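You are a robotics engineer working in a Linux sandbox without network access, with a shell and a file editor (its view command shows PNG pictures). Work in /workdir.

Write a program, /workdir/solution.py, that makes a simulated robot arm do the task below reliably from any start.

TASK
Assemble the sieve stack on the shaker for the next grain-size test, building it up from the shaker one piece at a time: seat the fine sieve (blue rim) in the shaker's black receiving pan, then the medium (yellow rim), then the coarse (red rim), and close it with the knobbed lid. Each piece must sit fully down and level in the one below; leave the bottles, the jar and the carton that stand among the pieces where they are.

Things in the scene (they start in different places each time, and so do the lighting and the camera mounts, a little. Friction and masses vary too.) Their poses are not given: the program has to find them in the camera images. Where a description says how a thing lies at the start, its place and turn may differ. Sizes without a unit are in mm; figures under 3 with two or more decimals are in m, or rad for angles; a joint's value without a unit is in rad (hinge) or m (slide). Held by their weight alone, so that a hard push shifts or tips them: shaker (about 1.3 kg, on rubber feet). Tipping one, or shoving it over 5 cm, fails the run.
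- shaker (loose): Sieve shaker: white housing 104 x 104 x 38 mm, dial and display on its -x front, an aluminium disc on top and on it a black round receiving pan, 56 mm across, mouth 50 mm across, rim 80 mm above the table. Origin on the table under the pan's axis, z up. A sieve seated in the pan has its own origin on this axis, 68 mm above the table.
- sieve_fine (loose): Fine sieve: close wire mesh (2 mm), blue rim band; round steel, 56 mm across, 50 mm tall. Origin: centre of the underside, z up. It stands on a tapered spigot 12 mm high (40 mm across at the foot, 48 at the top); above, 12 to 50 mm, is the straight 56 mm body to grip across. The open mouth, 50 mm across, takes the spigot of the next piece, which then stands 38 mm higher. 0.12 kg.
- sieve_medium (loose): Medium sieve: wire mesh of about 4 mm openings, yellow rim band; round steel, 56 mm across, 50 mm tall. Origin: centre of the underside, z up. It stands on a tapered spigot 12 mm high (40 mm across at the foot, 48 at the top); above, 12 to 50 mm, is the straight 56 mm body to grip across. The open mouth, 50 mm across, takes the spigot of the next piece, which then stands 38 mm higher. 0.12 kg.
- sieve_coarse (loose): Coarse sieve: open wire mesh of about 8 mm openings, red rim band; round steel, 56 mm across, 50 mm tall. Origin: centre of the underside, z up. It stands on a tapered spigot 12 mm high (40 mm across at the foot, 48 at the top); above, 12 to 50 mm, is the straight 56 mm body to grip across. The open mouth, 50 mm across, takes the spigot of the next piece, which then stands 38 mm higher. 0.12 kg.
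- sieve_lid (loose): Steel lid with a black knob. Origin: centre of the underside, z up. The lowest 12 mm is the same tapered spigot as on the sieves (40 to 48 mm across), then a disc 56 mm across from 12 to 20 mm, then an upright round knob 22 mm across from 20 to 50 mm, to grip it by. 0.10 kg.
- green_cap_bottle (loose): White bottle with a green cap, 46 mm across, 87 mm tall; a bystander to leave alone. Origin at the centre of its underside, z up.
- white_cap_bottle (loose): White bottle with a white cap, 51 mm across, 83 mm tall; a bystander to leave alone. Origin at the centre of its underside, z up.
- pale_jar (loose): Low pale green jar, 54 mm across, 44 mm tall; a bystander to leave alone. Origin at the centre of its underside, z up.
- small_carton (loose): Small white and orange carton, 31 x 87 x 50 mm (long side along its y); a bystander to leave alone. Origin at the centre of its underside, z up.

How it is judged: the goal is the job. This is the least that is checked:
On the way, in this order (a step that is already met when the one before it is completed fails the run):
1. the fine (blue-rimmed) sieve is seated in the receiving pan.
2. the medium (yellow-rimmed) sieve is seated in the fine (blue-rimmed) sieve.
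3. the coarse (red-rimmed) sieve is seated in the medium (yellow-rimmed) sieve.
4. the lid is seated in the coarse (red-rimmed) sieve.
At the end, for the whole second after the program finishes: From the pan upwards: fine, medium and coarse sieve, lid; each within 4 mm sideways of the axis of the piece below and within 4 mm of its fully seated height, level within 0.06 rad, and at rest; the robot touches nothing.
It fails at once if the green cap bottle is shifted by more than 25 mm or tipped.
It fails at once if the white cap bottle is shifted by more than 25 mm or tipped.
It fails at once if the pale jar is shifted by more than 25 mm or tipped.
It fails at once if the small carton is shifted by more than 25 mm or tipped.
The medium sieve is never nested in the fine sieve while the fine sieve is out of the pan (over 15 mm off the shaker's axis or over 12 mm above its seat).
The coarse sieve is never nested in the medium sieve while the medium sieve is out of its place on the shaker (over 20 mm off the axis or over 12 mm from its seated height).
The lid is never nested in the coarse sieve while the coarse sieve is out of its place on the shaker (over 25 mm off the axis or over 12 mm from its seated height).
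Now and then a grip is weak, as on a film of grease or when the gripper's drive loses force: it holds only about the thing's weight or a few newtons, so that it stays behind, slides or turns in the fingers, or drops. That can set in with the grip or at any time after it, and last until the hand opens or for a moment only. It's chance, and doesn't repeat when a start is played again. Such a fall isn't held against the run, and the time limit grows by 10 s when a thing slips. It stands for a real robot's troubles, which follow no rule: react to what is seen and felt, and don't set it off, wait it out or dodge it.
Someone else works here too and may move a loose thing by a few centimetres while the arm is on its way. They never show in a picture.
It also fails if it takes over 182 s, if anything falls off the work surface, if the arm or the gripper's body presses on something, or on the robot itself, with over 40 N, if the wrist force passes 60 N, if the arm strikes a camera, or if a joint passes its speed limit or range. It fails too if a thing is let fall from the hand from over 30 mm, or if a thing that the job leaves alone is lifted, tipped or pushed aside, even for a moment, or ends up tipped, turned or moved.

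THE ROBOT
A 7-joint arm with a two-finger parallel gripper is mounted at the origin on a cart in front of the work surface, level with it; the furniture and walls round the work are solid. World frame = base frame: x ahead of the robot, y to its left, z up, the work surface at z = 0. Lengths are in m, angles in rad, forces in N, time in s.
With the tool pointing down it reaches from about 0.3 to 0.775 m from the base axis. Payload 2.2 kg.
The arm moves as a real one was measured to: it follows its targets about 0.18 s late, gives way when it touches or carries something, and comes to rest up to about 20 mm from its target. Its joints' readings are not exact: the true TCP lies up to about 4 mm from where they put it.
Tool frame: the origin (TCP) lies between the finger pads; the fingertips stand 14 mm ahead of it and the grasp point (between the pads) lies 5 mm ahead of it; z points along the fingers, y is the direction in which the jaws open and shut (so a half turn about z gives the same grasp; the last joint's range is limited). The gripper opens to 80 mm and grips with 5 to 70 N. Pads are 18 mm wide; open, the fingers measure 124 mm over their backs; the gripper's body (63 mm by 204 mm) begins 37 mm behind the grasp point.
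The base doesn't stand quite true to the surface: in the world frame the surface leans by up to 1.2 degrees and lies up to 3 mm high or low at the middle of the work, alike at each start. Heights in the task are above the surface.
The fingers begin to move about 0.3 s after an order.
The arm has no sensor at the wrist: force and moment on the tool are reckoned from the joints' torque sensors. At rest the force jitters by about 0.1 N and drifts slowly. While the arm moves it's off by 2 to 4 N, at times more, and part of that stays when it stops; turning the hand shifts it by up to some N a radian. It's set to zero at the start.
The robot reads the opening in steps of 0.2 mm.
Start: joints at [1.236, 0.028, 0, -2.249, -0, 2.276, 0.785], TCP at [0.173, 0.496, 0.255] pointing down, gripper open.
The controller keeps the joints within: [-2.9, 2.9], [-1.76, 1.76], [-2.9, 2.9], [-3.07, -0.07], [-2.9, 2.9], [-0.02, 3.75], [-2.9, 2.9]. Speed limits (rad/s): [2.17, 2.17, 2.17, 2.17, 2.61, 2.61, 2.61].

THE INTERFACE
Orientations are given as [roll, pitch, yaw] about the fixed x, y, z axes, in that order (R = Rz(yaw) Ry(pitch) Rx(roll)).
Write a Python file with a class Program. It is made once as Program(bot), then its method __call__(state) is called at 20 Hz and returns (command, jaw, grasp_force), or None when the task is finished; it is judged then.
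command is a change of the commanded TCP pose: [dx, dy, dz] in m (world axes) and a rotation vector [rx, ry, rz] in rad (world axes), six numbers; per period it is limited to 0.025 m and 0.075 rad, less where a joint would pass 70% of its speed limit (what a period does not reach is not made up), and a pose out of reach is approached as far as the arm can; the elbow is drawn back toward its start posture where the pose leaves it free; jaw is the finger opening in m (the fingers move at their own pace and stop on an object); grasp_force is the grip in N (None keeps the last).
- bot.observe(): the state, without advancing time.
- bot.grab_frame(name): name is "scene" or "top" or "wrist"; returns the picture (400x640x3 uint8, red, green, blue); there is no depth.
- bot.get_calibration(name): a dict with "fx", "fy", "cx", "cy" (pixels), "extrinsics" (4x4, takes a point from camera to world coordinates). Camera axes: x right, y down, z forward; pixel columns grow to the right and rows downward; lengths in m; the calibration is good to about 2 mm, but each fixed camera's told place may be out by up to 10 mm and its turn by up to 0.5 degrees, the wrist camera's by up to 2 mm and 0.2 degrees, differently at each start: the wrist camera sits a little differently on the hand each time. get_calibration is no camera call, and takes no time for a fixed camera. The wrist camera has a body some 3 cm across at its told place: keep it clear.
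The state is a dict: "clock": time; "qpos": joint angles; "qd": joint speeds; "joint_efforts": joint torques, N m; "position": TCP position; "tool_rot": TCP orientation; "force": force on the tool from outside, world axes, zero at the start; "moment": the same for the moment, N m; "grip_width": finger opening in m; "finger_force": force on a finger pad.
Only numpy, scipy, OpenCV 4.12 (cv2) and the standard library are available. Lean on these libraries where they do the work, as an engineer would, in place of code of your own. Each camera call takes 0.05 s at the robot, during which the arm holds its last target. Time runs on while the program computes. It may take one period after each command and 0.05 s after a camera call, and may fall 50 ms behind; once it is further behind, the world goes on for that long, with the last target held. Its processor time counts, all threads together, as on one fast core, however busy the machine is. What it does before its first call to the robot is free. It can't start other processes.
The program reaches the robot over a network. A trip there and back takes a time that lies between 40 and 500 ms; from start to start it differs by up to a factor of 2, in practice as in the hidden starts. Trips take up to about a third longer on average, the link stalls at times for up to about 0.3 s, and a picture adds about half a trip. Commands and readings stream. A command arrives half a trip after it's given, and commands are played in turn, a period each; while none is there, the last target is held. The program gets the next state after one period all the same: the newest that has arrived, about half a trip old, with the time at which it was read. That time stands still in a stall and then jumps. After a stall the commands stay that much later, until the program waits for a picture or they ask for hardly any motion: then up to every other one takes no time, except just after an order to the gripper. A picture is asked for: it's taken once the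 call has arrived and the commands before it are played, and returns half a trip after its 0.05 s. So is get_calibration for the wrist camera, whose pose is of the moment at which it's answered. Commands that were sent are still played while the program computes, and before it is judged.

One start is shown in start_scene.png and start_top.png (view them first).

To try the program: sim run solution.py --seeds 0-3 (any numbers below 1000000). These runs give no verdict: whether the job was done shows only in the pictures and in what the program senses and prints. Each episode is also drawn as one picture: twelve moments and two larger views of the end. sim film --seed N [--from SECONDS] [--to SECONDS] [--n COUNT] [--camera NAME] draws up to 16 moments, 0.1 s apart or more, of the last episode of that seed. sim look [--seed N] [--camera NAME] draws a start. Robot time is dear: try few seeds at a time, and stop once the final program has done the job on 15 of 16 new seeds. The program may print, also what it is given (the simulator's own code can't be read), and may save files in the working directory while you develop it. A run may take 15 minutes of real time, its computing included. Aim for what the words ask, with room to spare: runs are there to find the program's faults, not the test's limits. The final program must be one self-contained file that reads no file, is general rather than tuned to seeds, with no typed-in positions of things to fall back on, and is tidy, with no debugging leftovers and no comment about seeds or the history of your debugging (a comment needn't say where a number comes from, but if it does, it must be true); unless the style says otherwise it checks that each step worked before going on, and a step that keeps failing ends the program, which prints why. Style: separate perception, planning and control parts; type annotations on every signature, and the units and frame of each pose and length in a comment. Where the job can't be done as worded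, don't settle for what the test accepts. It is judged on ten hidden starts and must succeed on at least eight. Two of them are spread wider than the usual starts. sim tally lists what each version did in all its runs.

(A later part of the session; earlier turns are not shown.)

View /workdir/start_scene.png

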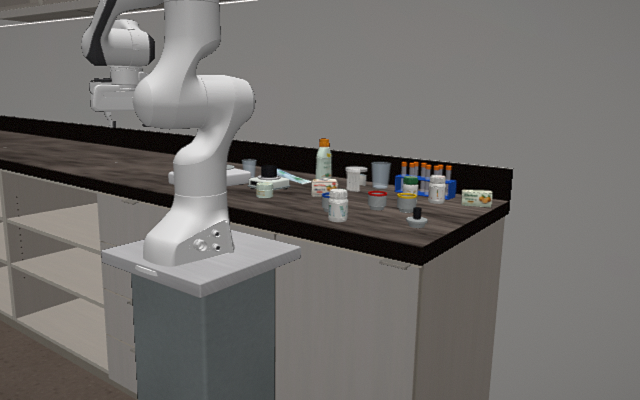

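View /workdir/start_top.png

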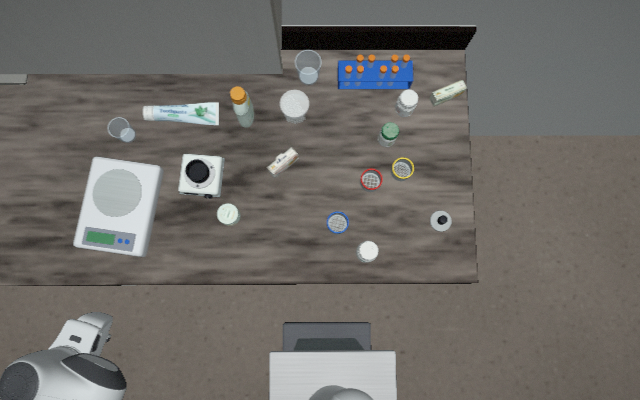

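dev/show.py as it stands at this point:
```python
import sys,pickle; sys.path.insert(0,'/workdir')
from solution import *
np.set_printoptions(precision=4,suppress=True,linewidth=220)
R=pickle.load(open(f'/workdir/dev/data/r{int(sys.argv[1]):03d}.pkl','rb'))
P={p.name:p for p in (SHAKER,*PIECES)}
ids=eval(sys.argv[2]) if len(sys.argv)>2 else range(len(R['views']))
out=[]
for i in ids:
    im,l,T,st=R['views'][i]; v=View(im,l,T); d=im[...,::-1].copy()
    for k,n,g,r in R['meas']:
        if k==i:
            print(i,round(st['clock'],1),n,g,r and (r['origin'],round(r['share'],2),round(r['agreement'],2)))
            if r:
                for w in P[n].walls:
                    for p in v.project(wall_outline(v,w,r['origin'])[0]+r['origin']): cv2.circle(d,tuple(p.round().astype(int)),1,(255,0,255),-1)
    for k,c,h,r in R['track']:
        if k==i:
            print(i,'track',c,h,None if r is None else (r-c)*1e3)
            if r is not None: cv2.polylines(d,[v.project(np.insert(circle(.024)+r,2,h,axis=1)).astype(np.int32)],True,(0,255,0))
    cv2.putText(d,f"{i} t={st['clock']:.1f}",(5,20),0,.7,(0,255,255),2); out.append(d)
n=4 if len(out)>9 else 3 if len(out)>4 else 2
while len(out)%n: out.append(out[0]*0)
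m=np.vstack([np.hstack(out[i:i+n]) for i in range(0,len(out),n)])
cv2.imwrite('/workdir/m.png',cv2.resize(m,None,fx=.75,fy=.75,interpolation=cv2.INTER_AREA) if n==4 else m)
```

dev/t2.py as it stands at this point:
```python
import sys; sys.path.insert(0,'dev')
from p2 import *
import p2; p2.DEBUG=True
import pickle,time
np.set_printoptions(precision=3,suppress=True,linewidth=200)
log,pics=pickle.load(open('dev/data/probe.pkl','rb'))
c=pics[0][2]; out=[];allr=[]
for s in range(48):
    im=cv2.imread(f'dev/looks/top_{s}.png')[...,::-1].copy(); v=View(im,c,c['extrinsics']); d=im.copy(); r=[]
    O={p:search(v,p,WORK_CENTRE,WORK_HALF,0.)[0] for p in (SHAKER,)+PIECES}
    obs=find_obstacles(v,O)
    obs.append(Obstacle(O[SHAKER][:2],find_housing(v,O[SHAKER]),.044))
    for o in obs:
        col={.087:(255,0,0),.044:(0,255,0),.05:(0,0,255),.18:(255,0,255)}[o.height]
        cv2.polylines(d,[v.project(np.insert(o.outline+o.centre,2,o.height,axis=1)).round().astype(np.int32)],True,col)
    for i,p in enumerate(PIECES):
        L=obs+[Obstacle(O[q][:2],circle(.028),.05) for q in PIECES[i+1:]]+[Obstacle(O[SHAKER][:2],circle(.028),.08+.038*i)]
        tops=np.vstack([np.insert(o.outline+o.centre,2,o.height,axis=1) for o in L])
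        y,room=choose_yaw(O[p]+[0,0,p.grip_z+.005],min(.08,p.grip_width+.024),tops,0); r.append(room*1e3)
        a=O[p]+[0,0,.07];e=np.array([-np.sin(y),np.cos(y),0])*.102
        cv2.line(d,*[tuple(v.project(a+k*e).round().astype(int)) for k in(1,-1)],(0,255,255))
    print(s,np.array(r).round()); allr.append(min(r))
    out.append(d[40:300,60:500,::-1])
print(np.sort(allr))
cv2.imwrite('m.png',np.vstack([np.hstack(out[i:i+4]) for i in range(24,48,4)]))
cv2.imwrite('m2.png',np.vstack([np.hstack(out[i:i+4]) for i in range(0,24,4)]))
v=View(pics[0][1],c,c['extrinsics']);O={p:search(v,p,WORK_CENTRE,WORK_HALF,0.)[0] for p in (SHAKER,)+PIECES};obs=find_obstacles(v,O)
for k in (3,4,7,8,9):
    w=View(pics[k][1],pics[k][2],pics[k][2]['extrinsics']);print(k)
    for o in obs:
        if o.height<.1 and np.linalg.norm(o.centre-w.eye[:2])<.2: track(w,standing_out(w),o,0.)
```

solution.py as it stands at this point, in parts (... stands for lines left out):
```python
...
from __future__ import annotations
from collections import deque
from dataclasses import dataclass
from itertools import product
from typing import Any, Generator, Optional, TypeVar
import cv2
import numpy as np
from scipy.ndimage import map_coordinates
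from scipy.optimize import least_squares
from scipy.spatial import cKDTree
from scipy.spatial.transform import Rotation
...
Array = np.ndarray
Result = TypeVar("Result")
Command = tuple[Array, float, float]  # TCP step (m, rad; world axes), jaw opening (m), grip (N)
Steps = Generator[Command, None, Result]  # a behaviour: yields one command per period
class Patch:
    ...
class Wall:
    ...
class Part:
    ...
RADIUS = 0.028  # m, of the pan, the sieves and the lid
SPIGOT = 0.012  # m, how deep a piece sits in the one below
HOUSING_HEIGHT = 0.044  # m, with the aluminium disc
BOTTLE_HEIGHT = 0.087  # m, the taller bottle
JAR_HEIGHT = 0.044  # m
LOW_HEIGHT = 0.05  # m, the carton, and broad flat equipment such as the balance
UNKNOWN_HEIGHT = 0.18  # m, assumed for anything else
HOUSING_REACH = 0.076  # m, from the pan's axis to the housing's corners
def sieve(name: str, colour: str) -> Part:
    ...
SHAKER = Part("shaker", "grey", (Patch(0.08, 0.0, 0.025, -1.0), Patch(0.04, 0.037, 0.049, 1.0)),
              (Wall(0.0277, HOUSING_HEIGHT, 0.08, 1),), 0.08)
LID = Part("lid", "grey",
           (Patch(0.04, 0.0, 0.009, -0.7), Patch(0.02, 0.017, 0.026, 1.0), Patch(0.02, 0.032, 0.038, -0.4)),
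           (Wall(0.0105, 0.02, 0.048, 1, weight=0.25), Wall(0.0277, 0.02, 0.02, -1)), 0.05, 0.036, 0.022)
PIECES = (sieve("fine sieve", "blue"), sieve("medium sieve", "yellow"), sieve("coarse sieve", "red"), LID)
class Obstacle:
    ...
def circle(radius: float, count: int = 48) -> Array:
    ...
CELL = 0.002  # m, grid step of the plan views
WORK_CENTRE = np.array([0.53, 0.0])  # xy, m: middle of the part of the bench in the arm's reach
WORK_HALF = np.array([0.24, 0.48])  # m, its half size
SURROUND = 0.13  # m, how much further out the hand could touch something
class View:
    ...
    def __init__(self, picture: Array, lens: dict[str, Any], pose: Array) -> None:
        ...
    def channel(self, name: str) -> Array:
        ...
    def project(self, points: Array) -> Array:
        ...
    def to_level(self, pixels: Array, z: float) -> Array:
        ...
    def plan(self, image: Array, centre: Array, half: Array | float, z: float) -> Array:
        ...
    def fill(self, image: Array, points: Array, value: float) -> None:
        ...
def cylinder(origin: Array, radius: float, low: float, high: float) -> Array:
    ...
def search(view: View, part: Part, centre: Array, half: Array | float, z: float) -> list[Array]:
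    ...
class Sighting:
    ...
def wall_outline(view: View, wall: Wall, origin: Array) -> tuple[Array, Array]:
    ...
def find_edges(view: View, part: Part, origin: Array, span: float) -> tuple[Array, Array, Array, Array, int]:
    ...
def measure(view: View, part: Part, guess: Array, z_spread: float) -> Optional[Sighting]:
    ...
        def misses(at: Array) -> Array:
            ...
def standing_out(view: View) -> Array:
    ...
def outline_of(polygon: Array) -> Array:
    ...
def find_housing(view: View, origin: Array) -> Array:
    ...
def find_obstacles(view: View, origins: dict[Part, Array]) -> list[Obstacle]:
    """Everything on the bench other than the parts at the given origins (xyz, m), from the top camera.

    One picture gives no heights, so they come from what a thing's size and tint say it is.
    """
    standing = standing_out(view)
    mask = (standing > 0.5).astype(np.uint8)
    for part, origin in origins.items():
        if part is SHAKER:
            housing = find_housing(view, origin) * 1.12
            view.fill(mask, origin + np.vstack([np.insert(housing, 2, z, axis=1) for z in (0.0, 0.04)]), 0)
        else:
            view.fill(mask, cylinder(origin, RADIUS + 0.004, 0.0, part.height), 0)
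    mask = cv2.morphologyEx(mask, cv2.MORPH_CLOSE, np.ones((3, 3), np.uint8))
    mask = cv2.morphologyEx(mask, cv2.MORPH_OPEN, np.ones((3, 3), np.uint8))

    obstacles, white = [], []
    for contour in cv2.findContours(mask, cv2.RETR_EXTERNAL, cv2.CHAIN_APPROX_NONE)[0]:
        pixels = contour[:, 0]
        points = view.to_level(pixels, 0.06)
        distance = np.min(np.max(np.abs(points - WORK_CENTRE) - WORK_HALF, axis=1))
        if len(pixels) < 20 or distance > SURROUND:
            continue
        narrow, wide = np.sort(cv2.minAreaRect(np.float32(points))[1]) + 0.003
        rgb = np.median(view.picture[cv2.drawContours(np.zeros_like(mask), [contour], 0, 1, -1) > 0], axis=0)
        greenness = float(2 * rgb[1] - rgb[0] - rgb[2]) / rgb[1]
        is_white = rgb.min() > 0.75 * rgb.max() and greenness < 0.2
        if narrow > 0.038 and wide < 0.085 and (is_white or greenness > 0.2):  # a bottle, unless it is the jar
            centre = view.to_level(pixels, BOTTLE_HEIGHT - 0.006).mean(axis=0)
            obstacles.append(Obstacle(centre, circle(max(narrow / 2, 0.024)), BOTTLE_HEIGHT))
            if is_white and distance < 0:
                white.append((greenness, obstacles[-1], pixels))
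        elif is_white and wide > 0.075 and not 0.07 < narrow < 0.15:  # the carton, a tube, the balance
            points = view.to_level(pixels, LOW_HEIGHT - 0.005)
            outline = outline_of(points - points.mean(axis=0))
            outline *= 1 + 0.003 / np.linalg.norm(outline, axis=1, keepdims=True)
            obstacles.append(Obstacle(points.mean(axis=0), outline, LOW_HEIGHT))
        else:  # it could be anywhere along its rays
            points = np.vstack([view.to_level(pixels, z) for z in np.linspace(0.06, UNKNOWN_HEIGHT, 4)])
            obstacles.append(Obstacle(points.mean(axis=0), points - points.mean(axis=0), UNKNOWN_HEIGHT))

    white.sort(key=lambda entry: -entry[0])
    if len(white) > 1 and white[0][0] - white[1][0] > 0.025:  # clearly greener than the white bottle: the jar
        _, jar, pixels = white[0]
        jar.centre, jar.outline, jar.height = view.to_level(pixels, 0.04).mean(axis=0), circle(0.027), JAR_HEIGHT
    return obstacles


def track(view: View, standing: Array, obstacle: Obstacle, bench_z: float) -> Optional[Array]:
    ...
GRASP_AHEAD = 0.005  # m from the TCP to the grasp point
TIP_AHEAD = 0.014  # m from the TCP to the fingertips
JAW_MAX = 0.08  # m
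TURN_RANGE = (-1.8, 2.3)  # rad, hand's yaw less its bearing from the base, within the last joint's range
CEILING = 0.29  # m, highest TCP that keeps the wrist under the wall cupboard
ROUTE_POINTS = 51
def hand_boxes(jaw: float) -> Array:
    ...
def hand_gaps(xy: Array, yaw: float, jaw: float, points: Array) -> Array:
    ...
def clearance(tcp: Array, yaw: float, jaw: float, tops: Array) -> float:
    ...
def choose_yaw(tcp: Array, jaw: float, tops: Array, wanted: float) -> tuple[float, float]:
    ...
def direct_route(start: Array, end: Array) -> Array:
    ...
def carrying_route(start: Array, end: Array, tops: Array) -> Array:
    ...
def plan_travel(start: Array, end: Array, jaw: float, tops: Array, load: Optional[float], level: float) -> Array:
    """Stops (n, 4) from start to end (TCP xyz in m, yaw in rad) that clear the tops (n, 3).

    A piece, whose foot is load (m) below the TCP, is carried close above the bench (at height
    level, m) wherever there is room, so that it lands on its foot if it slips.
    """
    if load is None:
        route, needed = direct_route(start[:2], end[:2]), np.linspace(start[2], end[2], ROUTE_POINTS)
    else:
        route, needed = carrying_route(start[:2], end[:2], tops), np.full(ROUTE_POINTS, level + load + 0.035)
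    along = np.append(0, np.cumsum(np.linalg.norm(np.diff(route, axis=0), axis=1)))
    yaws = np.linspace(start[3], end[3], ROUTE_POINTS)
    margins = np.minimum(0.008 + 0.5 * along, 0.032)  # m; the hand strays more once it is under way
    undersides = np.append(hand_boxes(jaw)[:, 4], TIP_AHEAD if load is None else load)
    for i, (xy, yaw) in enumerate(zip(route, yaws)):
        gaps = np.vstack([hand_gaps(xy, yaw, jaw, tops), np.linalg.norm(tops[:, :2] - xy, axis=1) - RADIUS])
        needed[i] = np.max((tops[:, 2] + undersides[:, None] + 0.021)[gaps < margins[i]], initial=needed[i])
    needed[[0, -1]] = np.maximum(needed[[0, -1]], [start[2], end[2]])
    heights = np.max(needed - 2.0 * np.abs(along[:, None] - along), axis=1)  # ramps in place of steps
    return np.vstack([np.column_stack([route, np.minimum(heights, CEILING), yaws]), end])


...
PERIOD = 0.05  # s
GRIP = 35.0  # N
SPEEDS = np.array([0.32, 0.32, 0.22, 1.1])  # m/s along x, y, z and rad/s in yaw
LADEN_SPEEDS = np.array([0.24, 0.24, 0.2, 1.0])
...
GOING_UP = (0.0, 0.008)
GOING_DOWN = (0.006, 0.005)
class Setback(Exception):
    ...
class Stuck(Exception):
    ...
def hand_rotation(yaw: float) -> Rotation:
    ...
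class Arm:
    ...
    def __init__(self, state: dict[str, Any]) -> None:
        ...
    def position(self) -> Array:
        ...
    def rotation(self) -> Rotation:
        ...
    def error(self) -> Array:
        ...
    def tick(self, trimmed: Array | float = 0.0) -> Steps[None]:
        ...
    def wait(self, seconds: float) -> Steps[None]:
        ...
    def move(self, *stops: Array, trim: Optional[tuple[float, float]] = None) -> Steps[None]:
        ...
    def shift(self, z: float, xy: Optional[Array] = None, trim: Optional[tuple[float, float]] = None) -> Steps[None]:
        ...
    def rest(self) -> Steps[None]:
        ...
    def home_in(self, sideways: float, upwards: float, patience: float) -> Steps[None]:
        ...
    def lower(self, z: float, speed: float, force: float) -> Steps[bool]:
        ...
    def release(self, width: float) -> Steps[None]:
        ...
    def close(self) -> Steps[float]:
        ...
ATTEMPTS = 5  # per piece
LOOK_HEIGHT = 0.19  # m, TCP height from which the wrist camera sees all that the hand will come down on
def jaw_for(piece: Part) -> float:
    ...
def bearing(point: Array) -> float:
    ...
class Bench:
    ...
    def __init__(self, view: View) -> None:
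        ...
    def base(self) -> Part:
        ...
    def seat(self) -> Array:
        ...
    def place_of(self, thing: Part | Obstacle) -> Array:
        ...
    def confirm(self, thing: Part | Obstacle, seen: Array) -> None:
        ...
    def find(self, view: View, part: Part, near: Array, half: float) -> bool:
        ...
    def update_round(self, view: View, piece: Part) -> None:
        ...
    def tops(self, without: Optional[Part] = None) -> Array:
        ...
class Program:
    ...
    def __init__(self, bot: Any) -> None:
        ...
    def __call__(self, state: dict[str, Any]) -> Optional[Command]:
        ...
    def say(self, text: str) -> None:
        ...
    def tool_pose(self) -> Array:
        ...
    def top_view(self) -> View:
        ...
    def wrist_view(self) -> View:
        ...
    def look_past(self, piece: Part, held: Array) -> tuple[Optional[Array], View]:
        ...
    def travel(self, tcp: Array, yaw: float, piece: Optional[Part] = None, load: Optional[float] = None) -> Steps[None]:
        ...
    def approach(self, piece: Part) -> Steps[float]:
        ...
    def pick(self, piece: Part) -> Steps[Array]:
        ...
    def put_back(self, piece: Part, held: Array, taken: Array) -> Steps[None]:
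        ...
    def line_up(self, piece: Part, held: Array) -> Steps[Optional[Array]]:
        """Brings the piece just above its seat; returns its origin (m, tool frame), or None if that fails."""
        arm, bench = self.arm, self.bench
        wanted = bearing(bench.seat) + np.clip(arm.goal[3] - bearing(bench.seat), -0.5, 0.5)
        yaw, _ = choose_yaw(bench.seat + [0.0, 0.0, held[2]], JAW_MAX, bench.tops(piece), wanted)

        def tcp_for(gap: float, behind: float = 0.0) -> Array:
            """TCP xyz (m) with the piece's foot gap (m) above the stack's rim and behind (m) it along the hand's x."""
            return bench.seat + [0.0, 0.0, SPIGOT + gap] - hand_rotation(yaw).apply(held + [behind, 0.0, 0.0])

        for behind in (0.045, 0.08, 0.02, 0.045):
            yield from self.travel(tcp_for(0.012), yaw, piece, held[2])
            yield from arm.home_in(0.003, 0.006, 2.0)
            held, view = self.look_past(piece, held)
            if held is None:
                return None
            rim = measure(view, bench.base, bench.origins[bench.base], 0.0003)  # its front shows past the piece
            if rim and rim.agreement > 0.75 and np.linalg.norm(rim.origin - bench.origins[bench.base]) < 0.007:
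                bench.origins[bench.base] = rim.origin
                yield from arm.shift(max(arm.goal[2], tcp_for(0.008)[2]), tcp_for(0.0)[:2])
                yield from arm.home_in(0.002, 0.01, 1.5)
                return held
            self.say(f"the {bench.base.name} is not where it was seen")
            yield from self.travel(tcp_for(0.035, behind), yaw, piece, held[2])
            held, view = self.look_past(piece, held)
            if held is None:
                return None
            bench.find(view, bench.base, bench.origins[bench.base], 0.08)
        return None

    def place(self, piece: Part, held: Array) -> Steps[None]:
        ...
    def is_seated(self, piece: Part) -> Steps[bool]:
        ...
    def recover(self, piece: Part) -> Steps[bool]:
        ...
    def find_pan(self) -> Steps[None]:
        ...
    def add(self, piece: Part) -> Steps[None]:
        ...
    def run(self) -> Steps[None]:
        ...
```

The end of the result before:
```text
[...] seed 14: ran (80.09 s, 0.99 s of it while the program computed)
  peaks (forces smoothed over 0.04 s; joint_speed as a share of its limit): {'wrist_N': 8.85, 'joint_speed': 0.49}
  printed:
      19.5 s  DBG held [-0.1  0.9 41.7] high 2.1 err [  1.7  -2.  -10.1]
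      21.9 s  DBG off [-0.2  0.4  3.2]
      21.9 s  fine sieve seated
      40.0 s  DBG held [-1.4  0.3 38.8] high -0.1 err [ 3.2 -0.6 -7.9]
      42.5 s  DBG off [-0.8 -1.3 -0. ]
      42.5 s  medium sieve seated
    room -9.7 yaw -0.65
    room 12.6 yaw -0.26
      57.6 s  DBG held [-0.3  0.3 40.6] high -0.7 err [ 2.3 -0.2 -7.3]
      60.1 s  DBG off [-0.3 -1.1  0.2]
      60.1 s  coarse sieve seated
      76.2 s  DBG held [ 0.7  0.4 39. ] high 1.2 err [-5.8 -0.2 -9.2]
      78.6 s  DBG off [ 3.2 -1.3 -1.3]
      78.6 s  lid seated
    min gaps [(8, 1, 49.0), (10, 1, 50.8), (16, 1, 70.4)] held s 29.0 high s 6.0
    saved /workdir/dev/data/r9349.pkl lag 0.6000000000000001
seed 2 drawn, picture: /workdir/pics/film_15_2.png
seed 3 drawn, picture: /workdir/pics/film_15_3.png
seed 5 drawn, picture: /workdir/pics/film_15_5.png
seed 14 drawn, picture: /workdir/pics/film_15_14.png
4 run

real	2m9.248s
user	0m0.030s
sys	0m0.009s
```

```bash
cd /workdir; cat > dev/log.py <<'E'
import pickle,sys,numpy as np
np.set_printoptions(precision=1,suppress=True,linewidth=220)
R=pickle.load(open(f'/workdir/dev/data/r{sys.argv[1]}.pkl','rb'))
for s,g,t,j in R['log'][::int(sys.argv[4]) if len(sys.argv)>4 else 4]:
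    if float(sys.argv[2])<s['clock']<float(sys.argv[3]): print(f"{s['clock']:.2f}",g[:3]*1e3,(s['position']-g[:3])*1e3,t[:3]*1e3,'rp',np.array([(s['tool_rot'][0])%(2*np.pi)-np.pi,s['tool_rot'][1]])*1e3,s['force'],round(s['grip_width']*1e3,1),round(s['finger_force'],1))
E
python3 dev/log.py 9349 72 78; python3 dev/show.py 9349 | tail -7; echo; python3 dev/log.py 9607 39.8 42.2 2;  python3 dev/log.py 9607 50 53; python3 dev/show.py 9607 "range(9,21)"
```

View /workdir/m.png

```text
72.04 [549.2  29.8 246.4] [-12.   18.4  11.3] [0. 0. 8.] rp [-16.7  -9.1] [-0.6  1.4 -1.6] 21.3 34.9
72.24 [549.2  29.8 246.4] [-9.1 -1.7  6.4] [0. 0. 8.] rp [-16.9  -0.8] [-0.4  0.9 -2.6] 21.3 34.9
72.44 [549.2  29.8 246.4] [-7.8 -1.5  3.3] [0. 0. 8.] rp [-18.4   3.8] [-1.   0.9 -1.5] 21.3 34.9
72.63 [549.2  29.8 246.4] [-7.3 -0.3  3.4] [1.5 0.1 7.3] rp [-18.3   3.3] [-0.3 -0.1 -1.9] 21.3 34.9
72.84 [549.2  29.8 246.4] [-7.2  0.5  3.6] [2.9 0.1 6.6] rp [-17.9   3. ] [-0.2 -0.2 -2.1] 21.3 34.9
73.04 [549.2  29.8 246.4] [-6.9  0.4  3.7] [4.4 0.  5.9] rp [-16.8   2.7] [-0.2 -0.1 -2. ] 21.3 34.9
73.24 [549.2  29.8 246.4] [-5.9  0.4  3.3] [ 5.6 -0.1  5.2] rp [-13.7   3.1] [-0.8  0.4 -1.7] 21.3 34.9
73.44 [549.2  29.8 246.4] [-4.6  0.2  2.6] [ 6.6 -0.1  4.6] rp [-10.4   4. ] [-0.8  0.6 -1.4] 21.3 34.9
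73.64 [549.2  29.8 246.4] [-3.4  0.1  1.8] [ 7.4 -0.2  4.2] rp [-7.6  4.9] [-0.6  0.8 -1.4] 21.3 34.9
74.25 [549.5  29.7 246.4] [-1.4  0.1  0.6] [ 7.6 -0.2  4.1] rp [-2.8  5.4] [-0.4  0.2 -1. ] 21.3 34.9
74.45 [549.5  29.7 244.5] [-1.4  0.2  2.4] [ 7.8 -0.2  0. ] rp [-2.7  5.3] [-0.4  0.2 -1. ] 21.3 34.9
74.65 [549.5  29.7 238.5] [-1.3  0.2  8.5] [ 8.1 -0.2  0. ] rp [-2.5  5.1] [-0.5  0.4 -1. ] 21.3 34.9
74.85 [549.5  29.7 232.5] [-0.2  0.1 12.1] [ 8.3 -0.3  0. ] rp [-2.1  3.5] [-0.4  0.7 -0.6] 21.3 34.9
75.05 [549.5  29.7 226.5] [ 1.4  0.1 12. ] [ 8.1 -0.3  0. ] rp [-1.9  3.1] [-0.9  0.7 -2.1] 21.3 34.9
75.25 [549.5  29.7 220.5] [ 2.8  0.1 11.8] [ 7.6 -0.3  0. ] rp [-1.7  3. ] [-0.5  0.8 -1.2] 21.3 34.9
75.45 [549.5  29.7 214.6] [ 3.9  0.2 12.3] [ 6.9 -0.3  0. ] rp [-1.4  3.4] [-0.5  0.4 -1.2] 21.3 34.9
75.65 [549.5  29.7 214.6] [5.3 0.3 9.4] [ 6.  -0.4  0. ] rp [-0.7  0.2] [-1.4  1.8  3. ] 21.3 34.9
75.85 [549.5  29.7 214.6] [5.6 0.3 9.3] [ 4.9 -0.5  0. ] rp [ 0.1 -2.5] [-2.6  1.7  5.9] 21.3 34.9
76.05 [549.5  29.7 214.6] [5.8 0.2 9.3] [ 3.8 -0.5  0. ] rp [ 0.6 -3.7] [-2.7  1.8  6.4] 21.3 34.9
76.24 [549.5  29.7 221.8] [5.8 0.2 2. ] [ 3.5 -0.5  0. ] rp [ 1.  -3.8] [-2.9  1.9  6.8] 21.3 34.9
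76.45 [549.5  29.7 221.8] [5.8 0.2 1.9] [ 3.5 -0.5  0. ] rp [ 1.3 -3.7] [-2.8  1.9  7.6] 21.3 35.0
76.65 [549.5  29.7 221.8] [5.8 0.3 2.1] [ 3.5 -0.5  0. ] rp [ 1.7 -3.9] [-2.5  1.9  4.7] 21.3 34.9
76.85 [549.5  29.7 221.8] [4.6 0.4 0.8] [ 3.5 -0.5  0. ] rp [ 1.8 -0.9] [-0.1  2.  -0.3] 32.9 0.0
77.05 [549.5  29.7 224. ] [ 3.6  0.4 -2.5] [ 2.4 -0.4  2.4] rp [1.9 1.1] [ 0.5  1.8 -0.3] 49.0 0.0
77.25 [549.5  29.7 245.9] [  3.6   0.4 -24.4] [ 1.  -0.2  5.6] rp [2.1 1.1] [ 0.6  1.7 -0.2] 49.9 0.0
77.45 [549.5  29.7 278. ] [  3.6   0.6 -56.5] [0. 0. 8.] rp [2.3 1.1] [ 0.7  1.7 -0.6] 49.9 0.0
77.65 [549.5  29.7 287.4] [  3.8   1.3 -58.2] [0. 0. 8.] rp [ 3.5 -4.5] [ 0.5  1.5 -4.3] 49.9 0.0
77.85 [549.5  29.7 287.5] [  2.7   2.2 -24.9] [0. 0. 8.] rp [ 5.7 -2.9] [-0.9  0.2 -2.2] 49.9 0.0
17 62.7 lid [0.6441 0.2881 0.    ] (array([ 0.6453,  0.288 , -0.0034]), 1.0, 1.0)
17 track [0.6357 0.1329] 0.087 None
18 64.8 lid [ 0.6453  0.292  -0.0034] (array([ 0.6432,  0.2912, -0.0016]), 0.97, 0.92)
19 69.4 lid [0.6483 0.2935 0.0192] (array([0.6478, 0.2928, 0.0219]), 0.31, 1.0)
20 74.2 lid [0.5479 0.029  0.2083] (array([0.5483, 0.0292, 0.208 ]), 0.3, 1.0)
20 74.2 coarse sieve [0.5494 0.0292 0.1456] (array([0.5501, 0.0292, 0.1455]), 0.38, 1.0)
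21 78.6 lid [0.5501 0.0252 0.1835] (array([0.5533, 0.0279, 0.1822]), 1.0, 0.98)

40.44 [ 537.4 -253.4   63.8] [ 3.7  0.1 -0.5] [0. 0. 8.] rp [-5.6 -9.3] [ 2.7 -1.4 -2.4] 56.1 35.0
40.54 [ 537.4 -253.4   67.7] [ 3.7  0.1 -4.5] [0. 0. 8.] rp [-5.6 -9.3] [ 2.7 -1.4 -2.4] 56.1 35.0
40.63 [ 537.6 -253.4   77.7] [  3.5   0.1 -14.4] [0. 0. 8.] rp [-5.6 -9.3] [ 2.7 -1.5 -2.5] 56.1 35.0
40.74 [ 539.1 -253.5   93.4] [  2.1   0.1 -30.1] [0. 0. 8.] rp [-5.6 -9.3] [ 2.7 -1.4 -2.4] 56.1 35.0
40.84 [ 543.  -253.6  111.8] [ -1.9   0.3 -48.6] [0. 0. 8.] rp [-5.6 -9.1] [ 3.2 -1.3 -2.7] 54.5 19.7
40.92 [ 549.7 -253.9  130.3] [ -8.6   0.7 -67.1] [0. 0. 8.] rp [-5.4 -8.9] [ 2.5 -1.4 -1.9] 54.5 18.7
41.04 [ 558.2 -254.2  148.2] [-17.1   1.1 -84. ] [0. 0. 8.] rp [-4.9 -8.6] [ 2.6 -1.5 -2.7] 54.5 18.7
41.13 [ 568.1 -254.6  164.6] [-26.8   1.5 -96.1] [0. 0. 8.] rp [-3.4 -7.9] [ 3.3 -1.2 -1.9] 54.5 18.7
41.23 [ 580.7 -255.1  176.7] [-38.5   1.8 -98.1] [0. 0. 8.] rp [-1.7 -7.7] [ 4.3 -0.5 -3.1] 54.5 18.7
41.33 [ 596.8 -255.8  183.1] [-53.3   2.4 -88.4] [0. 0. 8.] rp [-0.  -8.2] [ 4.2 -0.6 -2.7] 54.5 18.7
41.43 [ 615.7 -256.6  185. ] [-69.    3.2 -70.2] [0. 0. 8.] rp [ 1.7 -9.9] [ 1.7 -0.9 -0.8] 54.5 18.7
41.54 [ 634.3 -257.3  184.2] [-81.4   3.7 -46.3] [0. 0. 8.] rp [  2.7 -12.1] [ 3.4 -1.6 -3.3] 54.5 18.7
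41.64 [ 648.7 -257.9  181.9] [-87.8   4.5 -24.3] [0. 0. 8.] rp [  2.9 -13.8] [ 2.9 -1.2 -3.9] 54.5 18.7
41.73 [ 656.7 -258.2  179. ] [-86.5   5.4  -6.5] [0. 0. 8.] rp [  3.  -15.4] [ 2.7 -1.8 -1.2] 54.5 18.7
41.83 [ 659.4 -258.3  176.9] [-78.8   6.7   7.5] [0. 0. 8.] rp [  3.1 -16.8] [ 2.2 -1.8 -1. ] 54.5 18.7
41.94 [ 659.7 -258.3  176.2] [-62.6   8.2  18.1] [0. 0. 8.] rp [  3.2 -18.4] [ 1.6 -0.7 -0. ] 54.5 18.7
42.04 [ 659.7 -258.3  176.2] [-45.7   8.8  20.4] [0. 0. 8.] rp [  3.7 -18.5] [ 2.3 -0.5 -0.9] 54.5 18.7
42.14 [ 659.7 -258.3  176.2] [-29.5   8.5  17.4] [0. 0. 8.] rp [  3.9 -17. ] [ 1.7 -2.  -0.7] 54.5 18.7
50.48 [ 657.4 -260.5  183.8] [-1.1  0.1 -2.5] [ 3.9 -3.5  0. ] rp [ 2.7 -5.1] [ 1.2 -3.2  0.2] 54.5 18.7
50.67 [ 657.4 -260.5  177.8] [-1.1  0.1  3.6] [ 4.1 -3.5  0. ] rp [ 2.7 -5.1] [ 1.3 -3.2 -0. ] 54.5 18.7
50.87 [ 657.4 -260.5  171.8] [-0.9  0.   9.6] [ 4.2 -3.5  0. ] rp [ 2.7 -5. ] [ 1.2 -3.3 -0.2] 54.5 18.7
51.08 [ 657.4 -260.5  165.8] [-1.6  0.2 11.9] [ 4.4 -3.5  0. ] rp [ 5.1 -0.6] [ 3.1 -3.2 -0.1] 54.5 18.7
51.27 [ 657.4 -260.5  159.8] [-2.6  0.6 11.6] [ 4.8 -3.6  0. ] rp [9. 7.] [ 3.7 -3.5 -0. ] 54.5 18.7
51.47 [ 657.4 -260.5  153.8] [-3.4  0.8 12.1] [ 5.3 -3.7  0. ] rp [12.  13.4] [ 3.4 -2.5 -0.7] 54.5 18.7
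51.67 [ 657.4 -260.5  147.9] [-3.1  0.7 12.7] [ 5.9 -3.9  0. ] rp [12.2 14.7] [ 4.2 -1.9  0.4] 54.5 18.7
51.88 [ 657.4 -260.5  147.9] [-2.3  0.5  7.6] [ 6.3 -3.9  0. ] rp [10.1 13. ] [ 3.5 -0.7  3.2] 54.5 18.7
52.07 [ 657.4 -260.5  147.9] [-1.3  0.2  6.9] [ 6.6 -4.   0. ] rp [7.  9.3] [ 2.3 -0.7  3.4] 54.5 18.7
52.27 [ 657.4 -260.5  147.9] [-0.2  0.3  3.7] [ 6.7 -4.   0. ] rp [5. 6.] [ 2.3 -1.4  3.5] 54.5 18.7
52.48 [ 657.4 -260.5  148. ] [0.4 0.4 2.3] [ 6.7 -4.1  0. ] rp [3.5 4.3] [ 2.5 -2.1  2.5] 54.5 18.7
52.67 [ 657.4 -260.5  148.4] [0.7 0.2 2. ] [ 6.7 -4.1  0. ] rp [2.5 3.1] [ 2.1 -2.1  2.5] 54.5 18.7
52.87 [ 657.4 -260.5  148.4] [0.8 0.2 1.9] [ 6.7 -4.1  0. ] rp [1.9 2.5] [ 1.9 -2.   2.6] 54.5 18.7
9 40.3 medium sieve [ 0.5416 -0.2534  0.0229] (array([ 0.5411, -0.2537,  0.021 ]), 0.28, 1.0)
10 44.6 medium sieve [ 0.6592 -0.2568  0.1344] (array([ 0.6627, -0.2573,  0.1289]), 0.3, 0.98)
10 44.6 fine sieve [ 0.6591 -0.2585  0.0719] None
11 46.9 medium sieve [ 0.617  -0.2622  0.1578] (array([ 0.6175, -0.2627,  0.1574]), 0.31, 0.96)
11 46.9 fine sieve [ 0.6611 -0.2625  0.0719] (array([ 0.6599, -0.2629,  0.0708]), 0.97, 1.0)
12 50.3 medium sieve [ 0.6598 -0.2614  0.1333] (array([ 0.6592, -0.2607,  0.1342]), 0.31, 0.98)
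12 50.3 fine sieve [ 0.6599 -0.2629  0.0708] (array([ 0.6603, -0.261 ,  0.0707]), 0.33, 1.0)
13 55.2 medium sieve [ 0.6603 -0.261   0.1087] (array([ 0.659 , -0.2617,  0.1097]), 1.0, 1.0)
14 57.8 coarse sieve [ 0.7059 -0.0719  0.    ] (array([ 0.7067, -0.0729,  0.0015]), 1.0, 1.0)
14 track [ 0.6027 -0.1283] 0.05 [-4.  0.]
14 track [0.7829 0.0899] 0.087 None
15 60.1 coarse sieve [ 0.7087 -0.0669  0.0015] (array([ 0.7067, -0.0688,  0.0017]), 1.0, 0.99)
16 65.0 coarse sieve [ 0.7119 -0.0687  0.0228] (array([ 0.7107, -0.0689,  0.0205]), 0.26, 1.0)
17 69.8 coarse sieve [ 0.6588 -0.26    0.1723] (array([ 0.6591, -0.2611,  0.1724]), 0.28, 1.0)
17 69.8 medium sieve [ 0.659  -0.2617  0.1097] (array([ 0.6595, -0.2615,  0.1095]), 0.33, 1.0)
18 74.8 coarse sieve [ 0.6615 -0.2615  0.1475] (array([ 0.6605, -0.2623,  0.1478]), 1.0, 1.0)
19 78.2 lid [0.4756 0.1141 0.    ] (array([ 0.4754,  0.1133, -0.0029]), 1.0, 1.0)
19 track [0.4482 0.1965] 0.087 [ 4. -4.]
19 track [0.6483 0.1333] 0.044 [ 0. -4.]
20 80.4 lid [ 0.4754  0.1153 -0.0029] (array([ 0.4741,  0.1175, -0.0018]), 0.98, 0.92)
```

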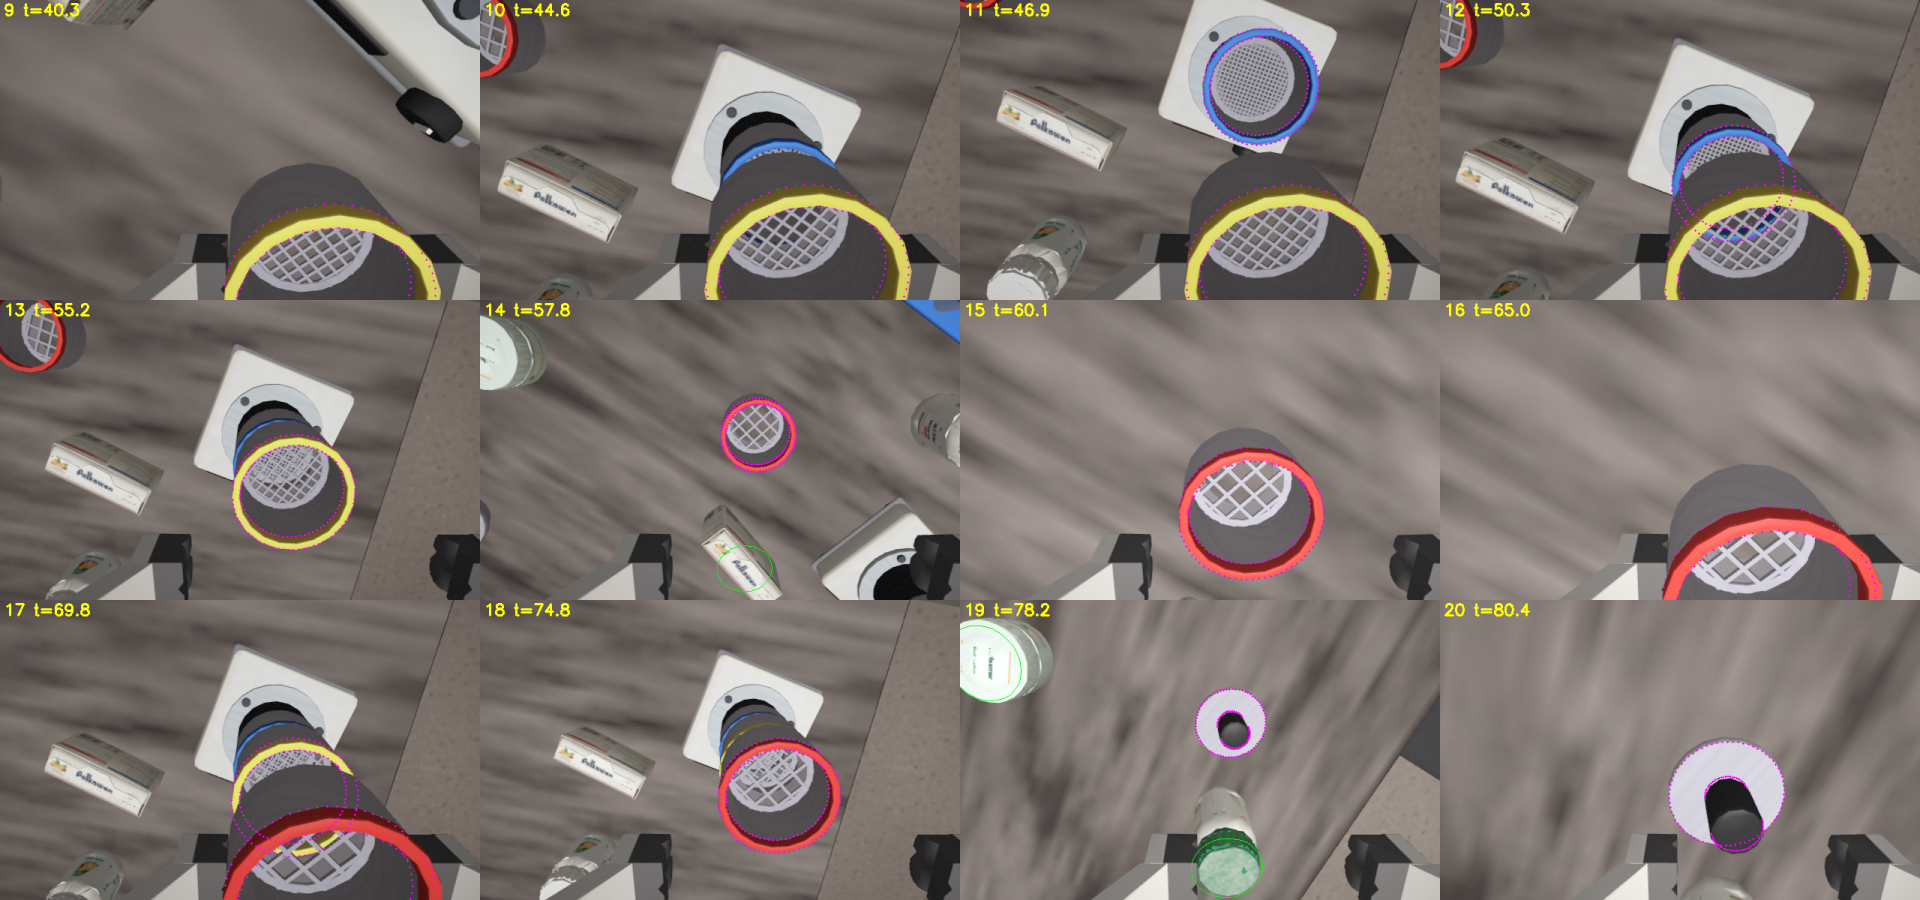

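```bash
cd /workdir; python3 - <<'E'
s=open('solution.py').read()
def rep(a,b):
    global s
    assert s.count(a)==1,(s.count(a),a)
    s=s.replace(a,b)
rep('''            yield from self.travel(tcp_for(0.012), yaw, piece, held[2])
            yield from arm.home_in(0.003, 0.006, 2.0)
''','''            yield from self.travel(tcp_for(0.03), yaw, piece, held[2])
''')
rep('''                yield from arm.shift(max(arm.goal[2], tcp_for(0.008)[2]), tcp_for(0.0)[:2])
                yield from arm.home_in(0.002, 0.01, 1.5)
''','''                yield from arm.shift(arm.goal[2], tcp_for(0.0)[:2], trim=(0.003, GOING_UP[1]))
                yield from arm.lower(tcp_for(0.004)[2], 0.03, 10.0)
                yield from arm.home_in(0.002, 0.01, 2.0)
''')
rep("tcp_for(0.035, behind)","tcp_for(0.03, behind)")
rep("undersides = np.append(hand_boxes(jaw)[:, 4], TIP_AHEAD if load is None else load)","undersides = np.append(hand_boxes(jaw)[:, 4], TIP_AHEAD if load is None else load + 0.008)  # it may slide down")
rep('''    obstacles, white = [], []
    for contour in cv2.findContours(mask, cv2.RETR_EXTERNAL, cv2.CHAIN_APPROX_NONE)[0]:
''','''    blue = cv2.morphologyEx((view.channel("blue") > 0.3).astype(np.uint8), cv2.MORPH_OPEN, np.ones((3, 3), np.uint8))
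    blue = cv2.dilate(blue, None)  # kept apart, so that a white thing in front of a blue one is a thing of its own
    contours = [contour for layer in (mask * blue, cv2.morphologyEx(mask * (1 - blue), cv2.MORPH_OPEN, np.ones((3, 3), np.uint8)))
                for contour in cv2.findContours(layer, cv2.RETR_EXTERNAL, cv2.CHAIN_APPROX_NONE)[0]]

    obstacles, white = [], []
    for contour in contours:
''')
open('solution.py','w').write(s)
E
python3 dev/log.py 9607 64.6 67 2
cat > dev/t2.py <<'E'
import sys; sys.path.insert(0,'/workdir')
from solution import *
import pickle
np.set_printoptions(precision=0,suppress=True,linewidth=200)
log,pics=pickle.load(open('dev/data/probe.pkl','rb'))
c=pics[0][2]; out=[];allr=[]
for s in range(48):
    im=cv2.imread(f'dev/looks/top_{s}.png')[...,::-1].copy(); v=View(im,c,c['extrinsics']); d=im.copy(); r=[]
    b=Bench(v)
    for o in b.obstacles:
        col={.087:(255,0,0),.044:(0,255,0),.05:(0,0,255),.18:(255,0,255)}[o.height]
        for p in v.project(np.insert(o.outline+o.centre,2,min(o.height,.09),axis=1)).round().astype(int): cv2.circle(d,tuple(p),0,col)
    for p in PIECES:
        O=b.origins[p]; y,room=choose_yaw(O+[0,0,p.grip_z+.005],jaw_for(p),b.tops(p),bearing(O)); r.append(room*1e3)
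        st=plan_travel(np.array([*O[:2],.06,y]),np.array([*b.seat[:2],b.seat[2]+.083,bearing(b.seat)]),p.grip_width,b.tops(p),.041,0.)
        for q in st: cv2.circle(d,tuple(v.project(np.array([*q[:2],.05])).round().astype(int)),0,(0,255,255) if q[2]<.09 else (255,128,0))
        b.origins[p]=b.seat; b.stack.append(p)
    allr.append((round(min(r)),s))
    if sum(o.height==.044 for o in b.obstacles)!=1: print('no jar',s)
    out.append(d[40:300,60:500,::-1])
print(sorted(allr)[:12])
cv2.imwrite('m.png',np.vstack([np.hstack(out[i:i+4]) for i in range(0,24,4)]))
E
python3 dev/t2.py
```

View /workdir/m.png

```text
65.10 [706.7 -68.8  62.4] [ 4.5  0.2 -0.2] [0. 0. 8.] rp [-13.1  -7.1] [ 1.7 -0.1 -0.4] 55.8 34.9
65.20 [706.7 -68.8  66.3] [ 4.5  0.2 -4.1] [0. 0. 8.] rp [-13.1  -7.1] [ 1.8 -0.1 -0.4] 55.8 34.9
65.30 [706.7 -68.8  76.3] [  4.5   0.2 -14.1] [0. 0. 8.] rp [-13.1  -7.1] [ 1.8 -0.1 -0.4] 55.8 34.9
65.40 [706.7 -68.8  92.4] [  4.5   0.2 -30.2] [0. 0. 8.] rp [-13.1  -7.1] [ 1.8 -0.1 -0.4] 55.8 34.9
65.49 [706.7 -68.8 111.7] [  4.5   0.2 -49.5] [0. 0. 8.] rp [-13.1  -7.1] [ 1.8 -0.1 -0.4] 55.8 34.9
65.59 [706.6 -68.9 131.6] [  4.6   0.4 -69.3] [0. 0. 8.] rp [-13.1  -7.1] [ 1.8 -0.1 -0.4] 55.8 34.9
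65.70 [705.4 -70.9 149.4] [  6.    2.3 -86.1] [0. 0. 8.] rp [-13.4  -7.4] [ 1.3 -0.2 -1.1] 55.8 34.9
65.80 [701.8 -77.1 163.2] [ 10.    8.4 -95.1] [0. 0. 8.] rp [-13.4  -7. ] [ 1.7 -0.1 -1.7] 55.8 34.9
65.90 [695.9 -87.2 174.2] [ 16.7  18.3 -94.9] [0. 0. 8.] rp [-13.5  -6.1] [ 1.8  0.  -1.8] 55.8 34.9
66.00 [689.4 -98.6 185.8] [ 24.3  29.5 -88.8] [0. 0. 8.] rp [-13.8  -5.5] [ 2.8  0.6 -1.6] 55.8 34.9
66.10 [ 683.6 -109.9  198.8] [ 30.9  40.5 -80. ] [0. 0. 8.] rp [-14.3  -5.3] [ 2.4 -0.3 -0.5] 55.8 34.9
66.20 [ 677.9 -122.4  209. ] [ 36.5  52.  -68.2] [0. 0. 8.] rp [-15.1  -5.6] [ 2.2 -0.9 -1. ] 55.8 34.9
66.30 [ 672.1 -136.8  211.7] [ 40.7  62.9 -52.1] [0. 0. 8.] rp [-16.9  -5.9] [ 4.7  0.1 -1.4] 55.8 34.9
66.40 [ 667.2 -150.9  209.3] [ 41.6  69.8 -36.2] [0. 0. 8.] rp [-19.3  -4.9] [ 3.7  0.4 -2.6] 55.8 34.9
66.50 [ 663.8 -163.4  208.9] [ 39.4  71.6 -25.6] [0. 0. 8.] rp [-20.1  -3.1] [ 3.1  0.1 -1.1] 55.8 34.9
66.60 [ 661.4 -176.3  213.2] [ 35.6  71.6 -19.8] [0. 0. 8.] rp [-19.6  -1.4] [ 2.7  0.1 -2.6] 55.8 34.9
66.69 [ 659.7 -192.3  219. ] [ 31.6  75.  -15.8] [0. 0. 8.] rp [-19.1  -0.9] [ 4.6  0.2 -1.6] 55.8 34.9
66.80 [ 658.7 -211.5  221.9] [25.8 78.8 -9.9] [0. 0. 8.] rp [-19.4  -2.1] [ 3.8  0.9 -2.5] 55.8 34.9
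66.90 [ 658.7 -231.6  221.7] [19.1 84.5 -7.4] [0. 0. 8.] rp [-18.1  -0.9] [ 4.5  2.1 -0.7] 55.8 34.9
[(-4, 5), (-2, 13), (5, 40), (6, 45), (10, 24), (11, 34), (16, 36), (16, 37), (17, 14), (17, 20), (19, 4), (20, 11)]
```

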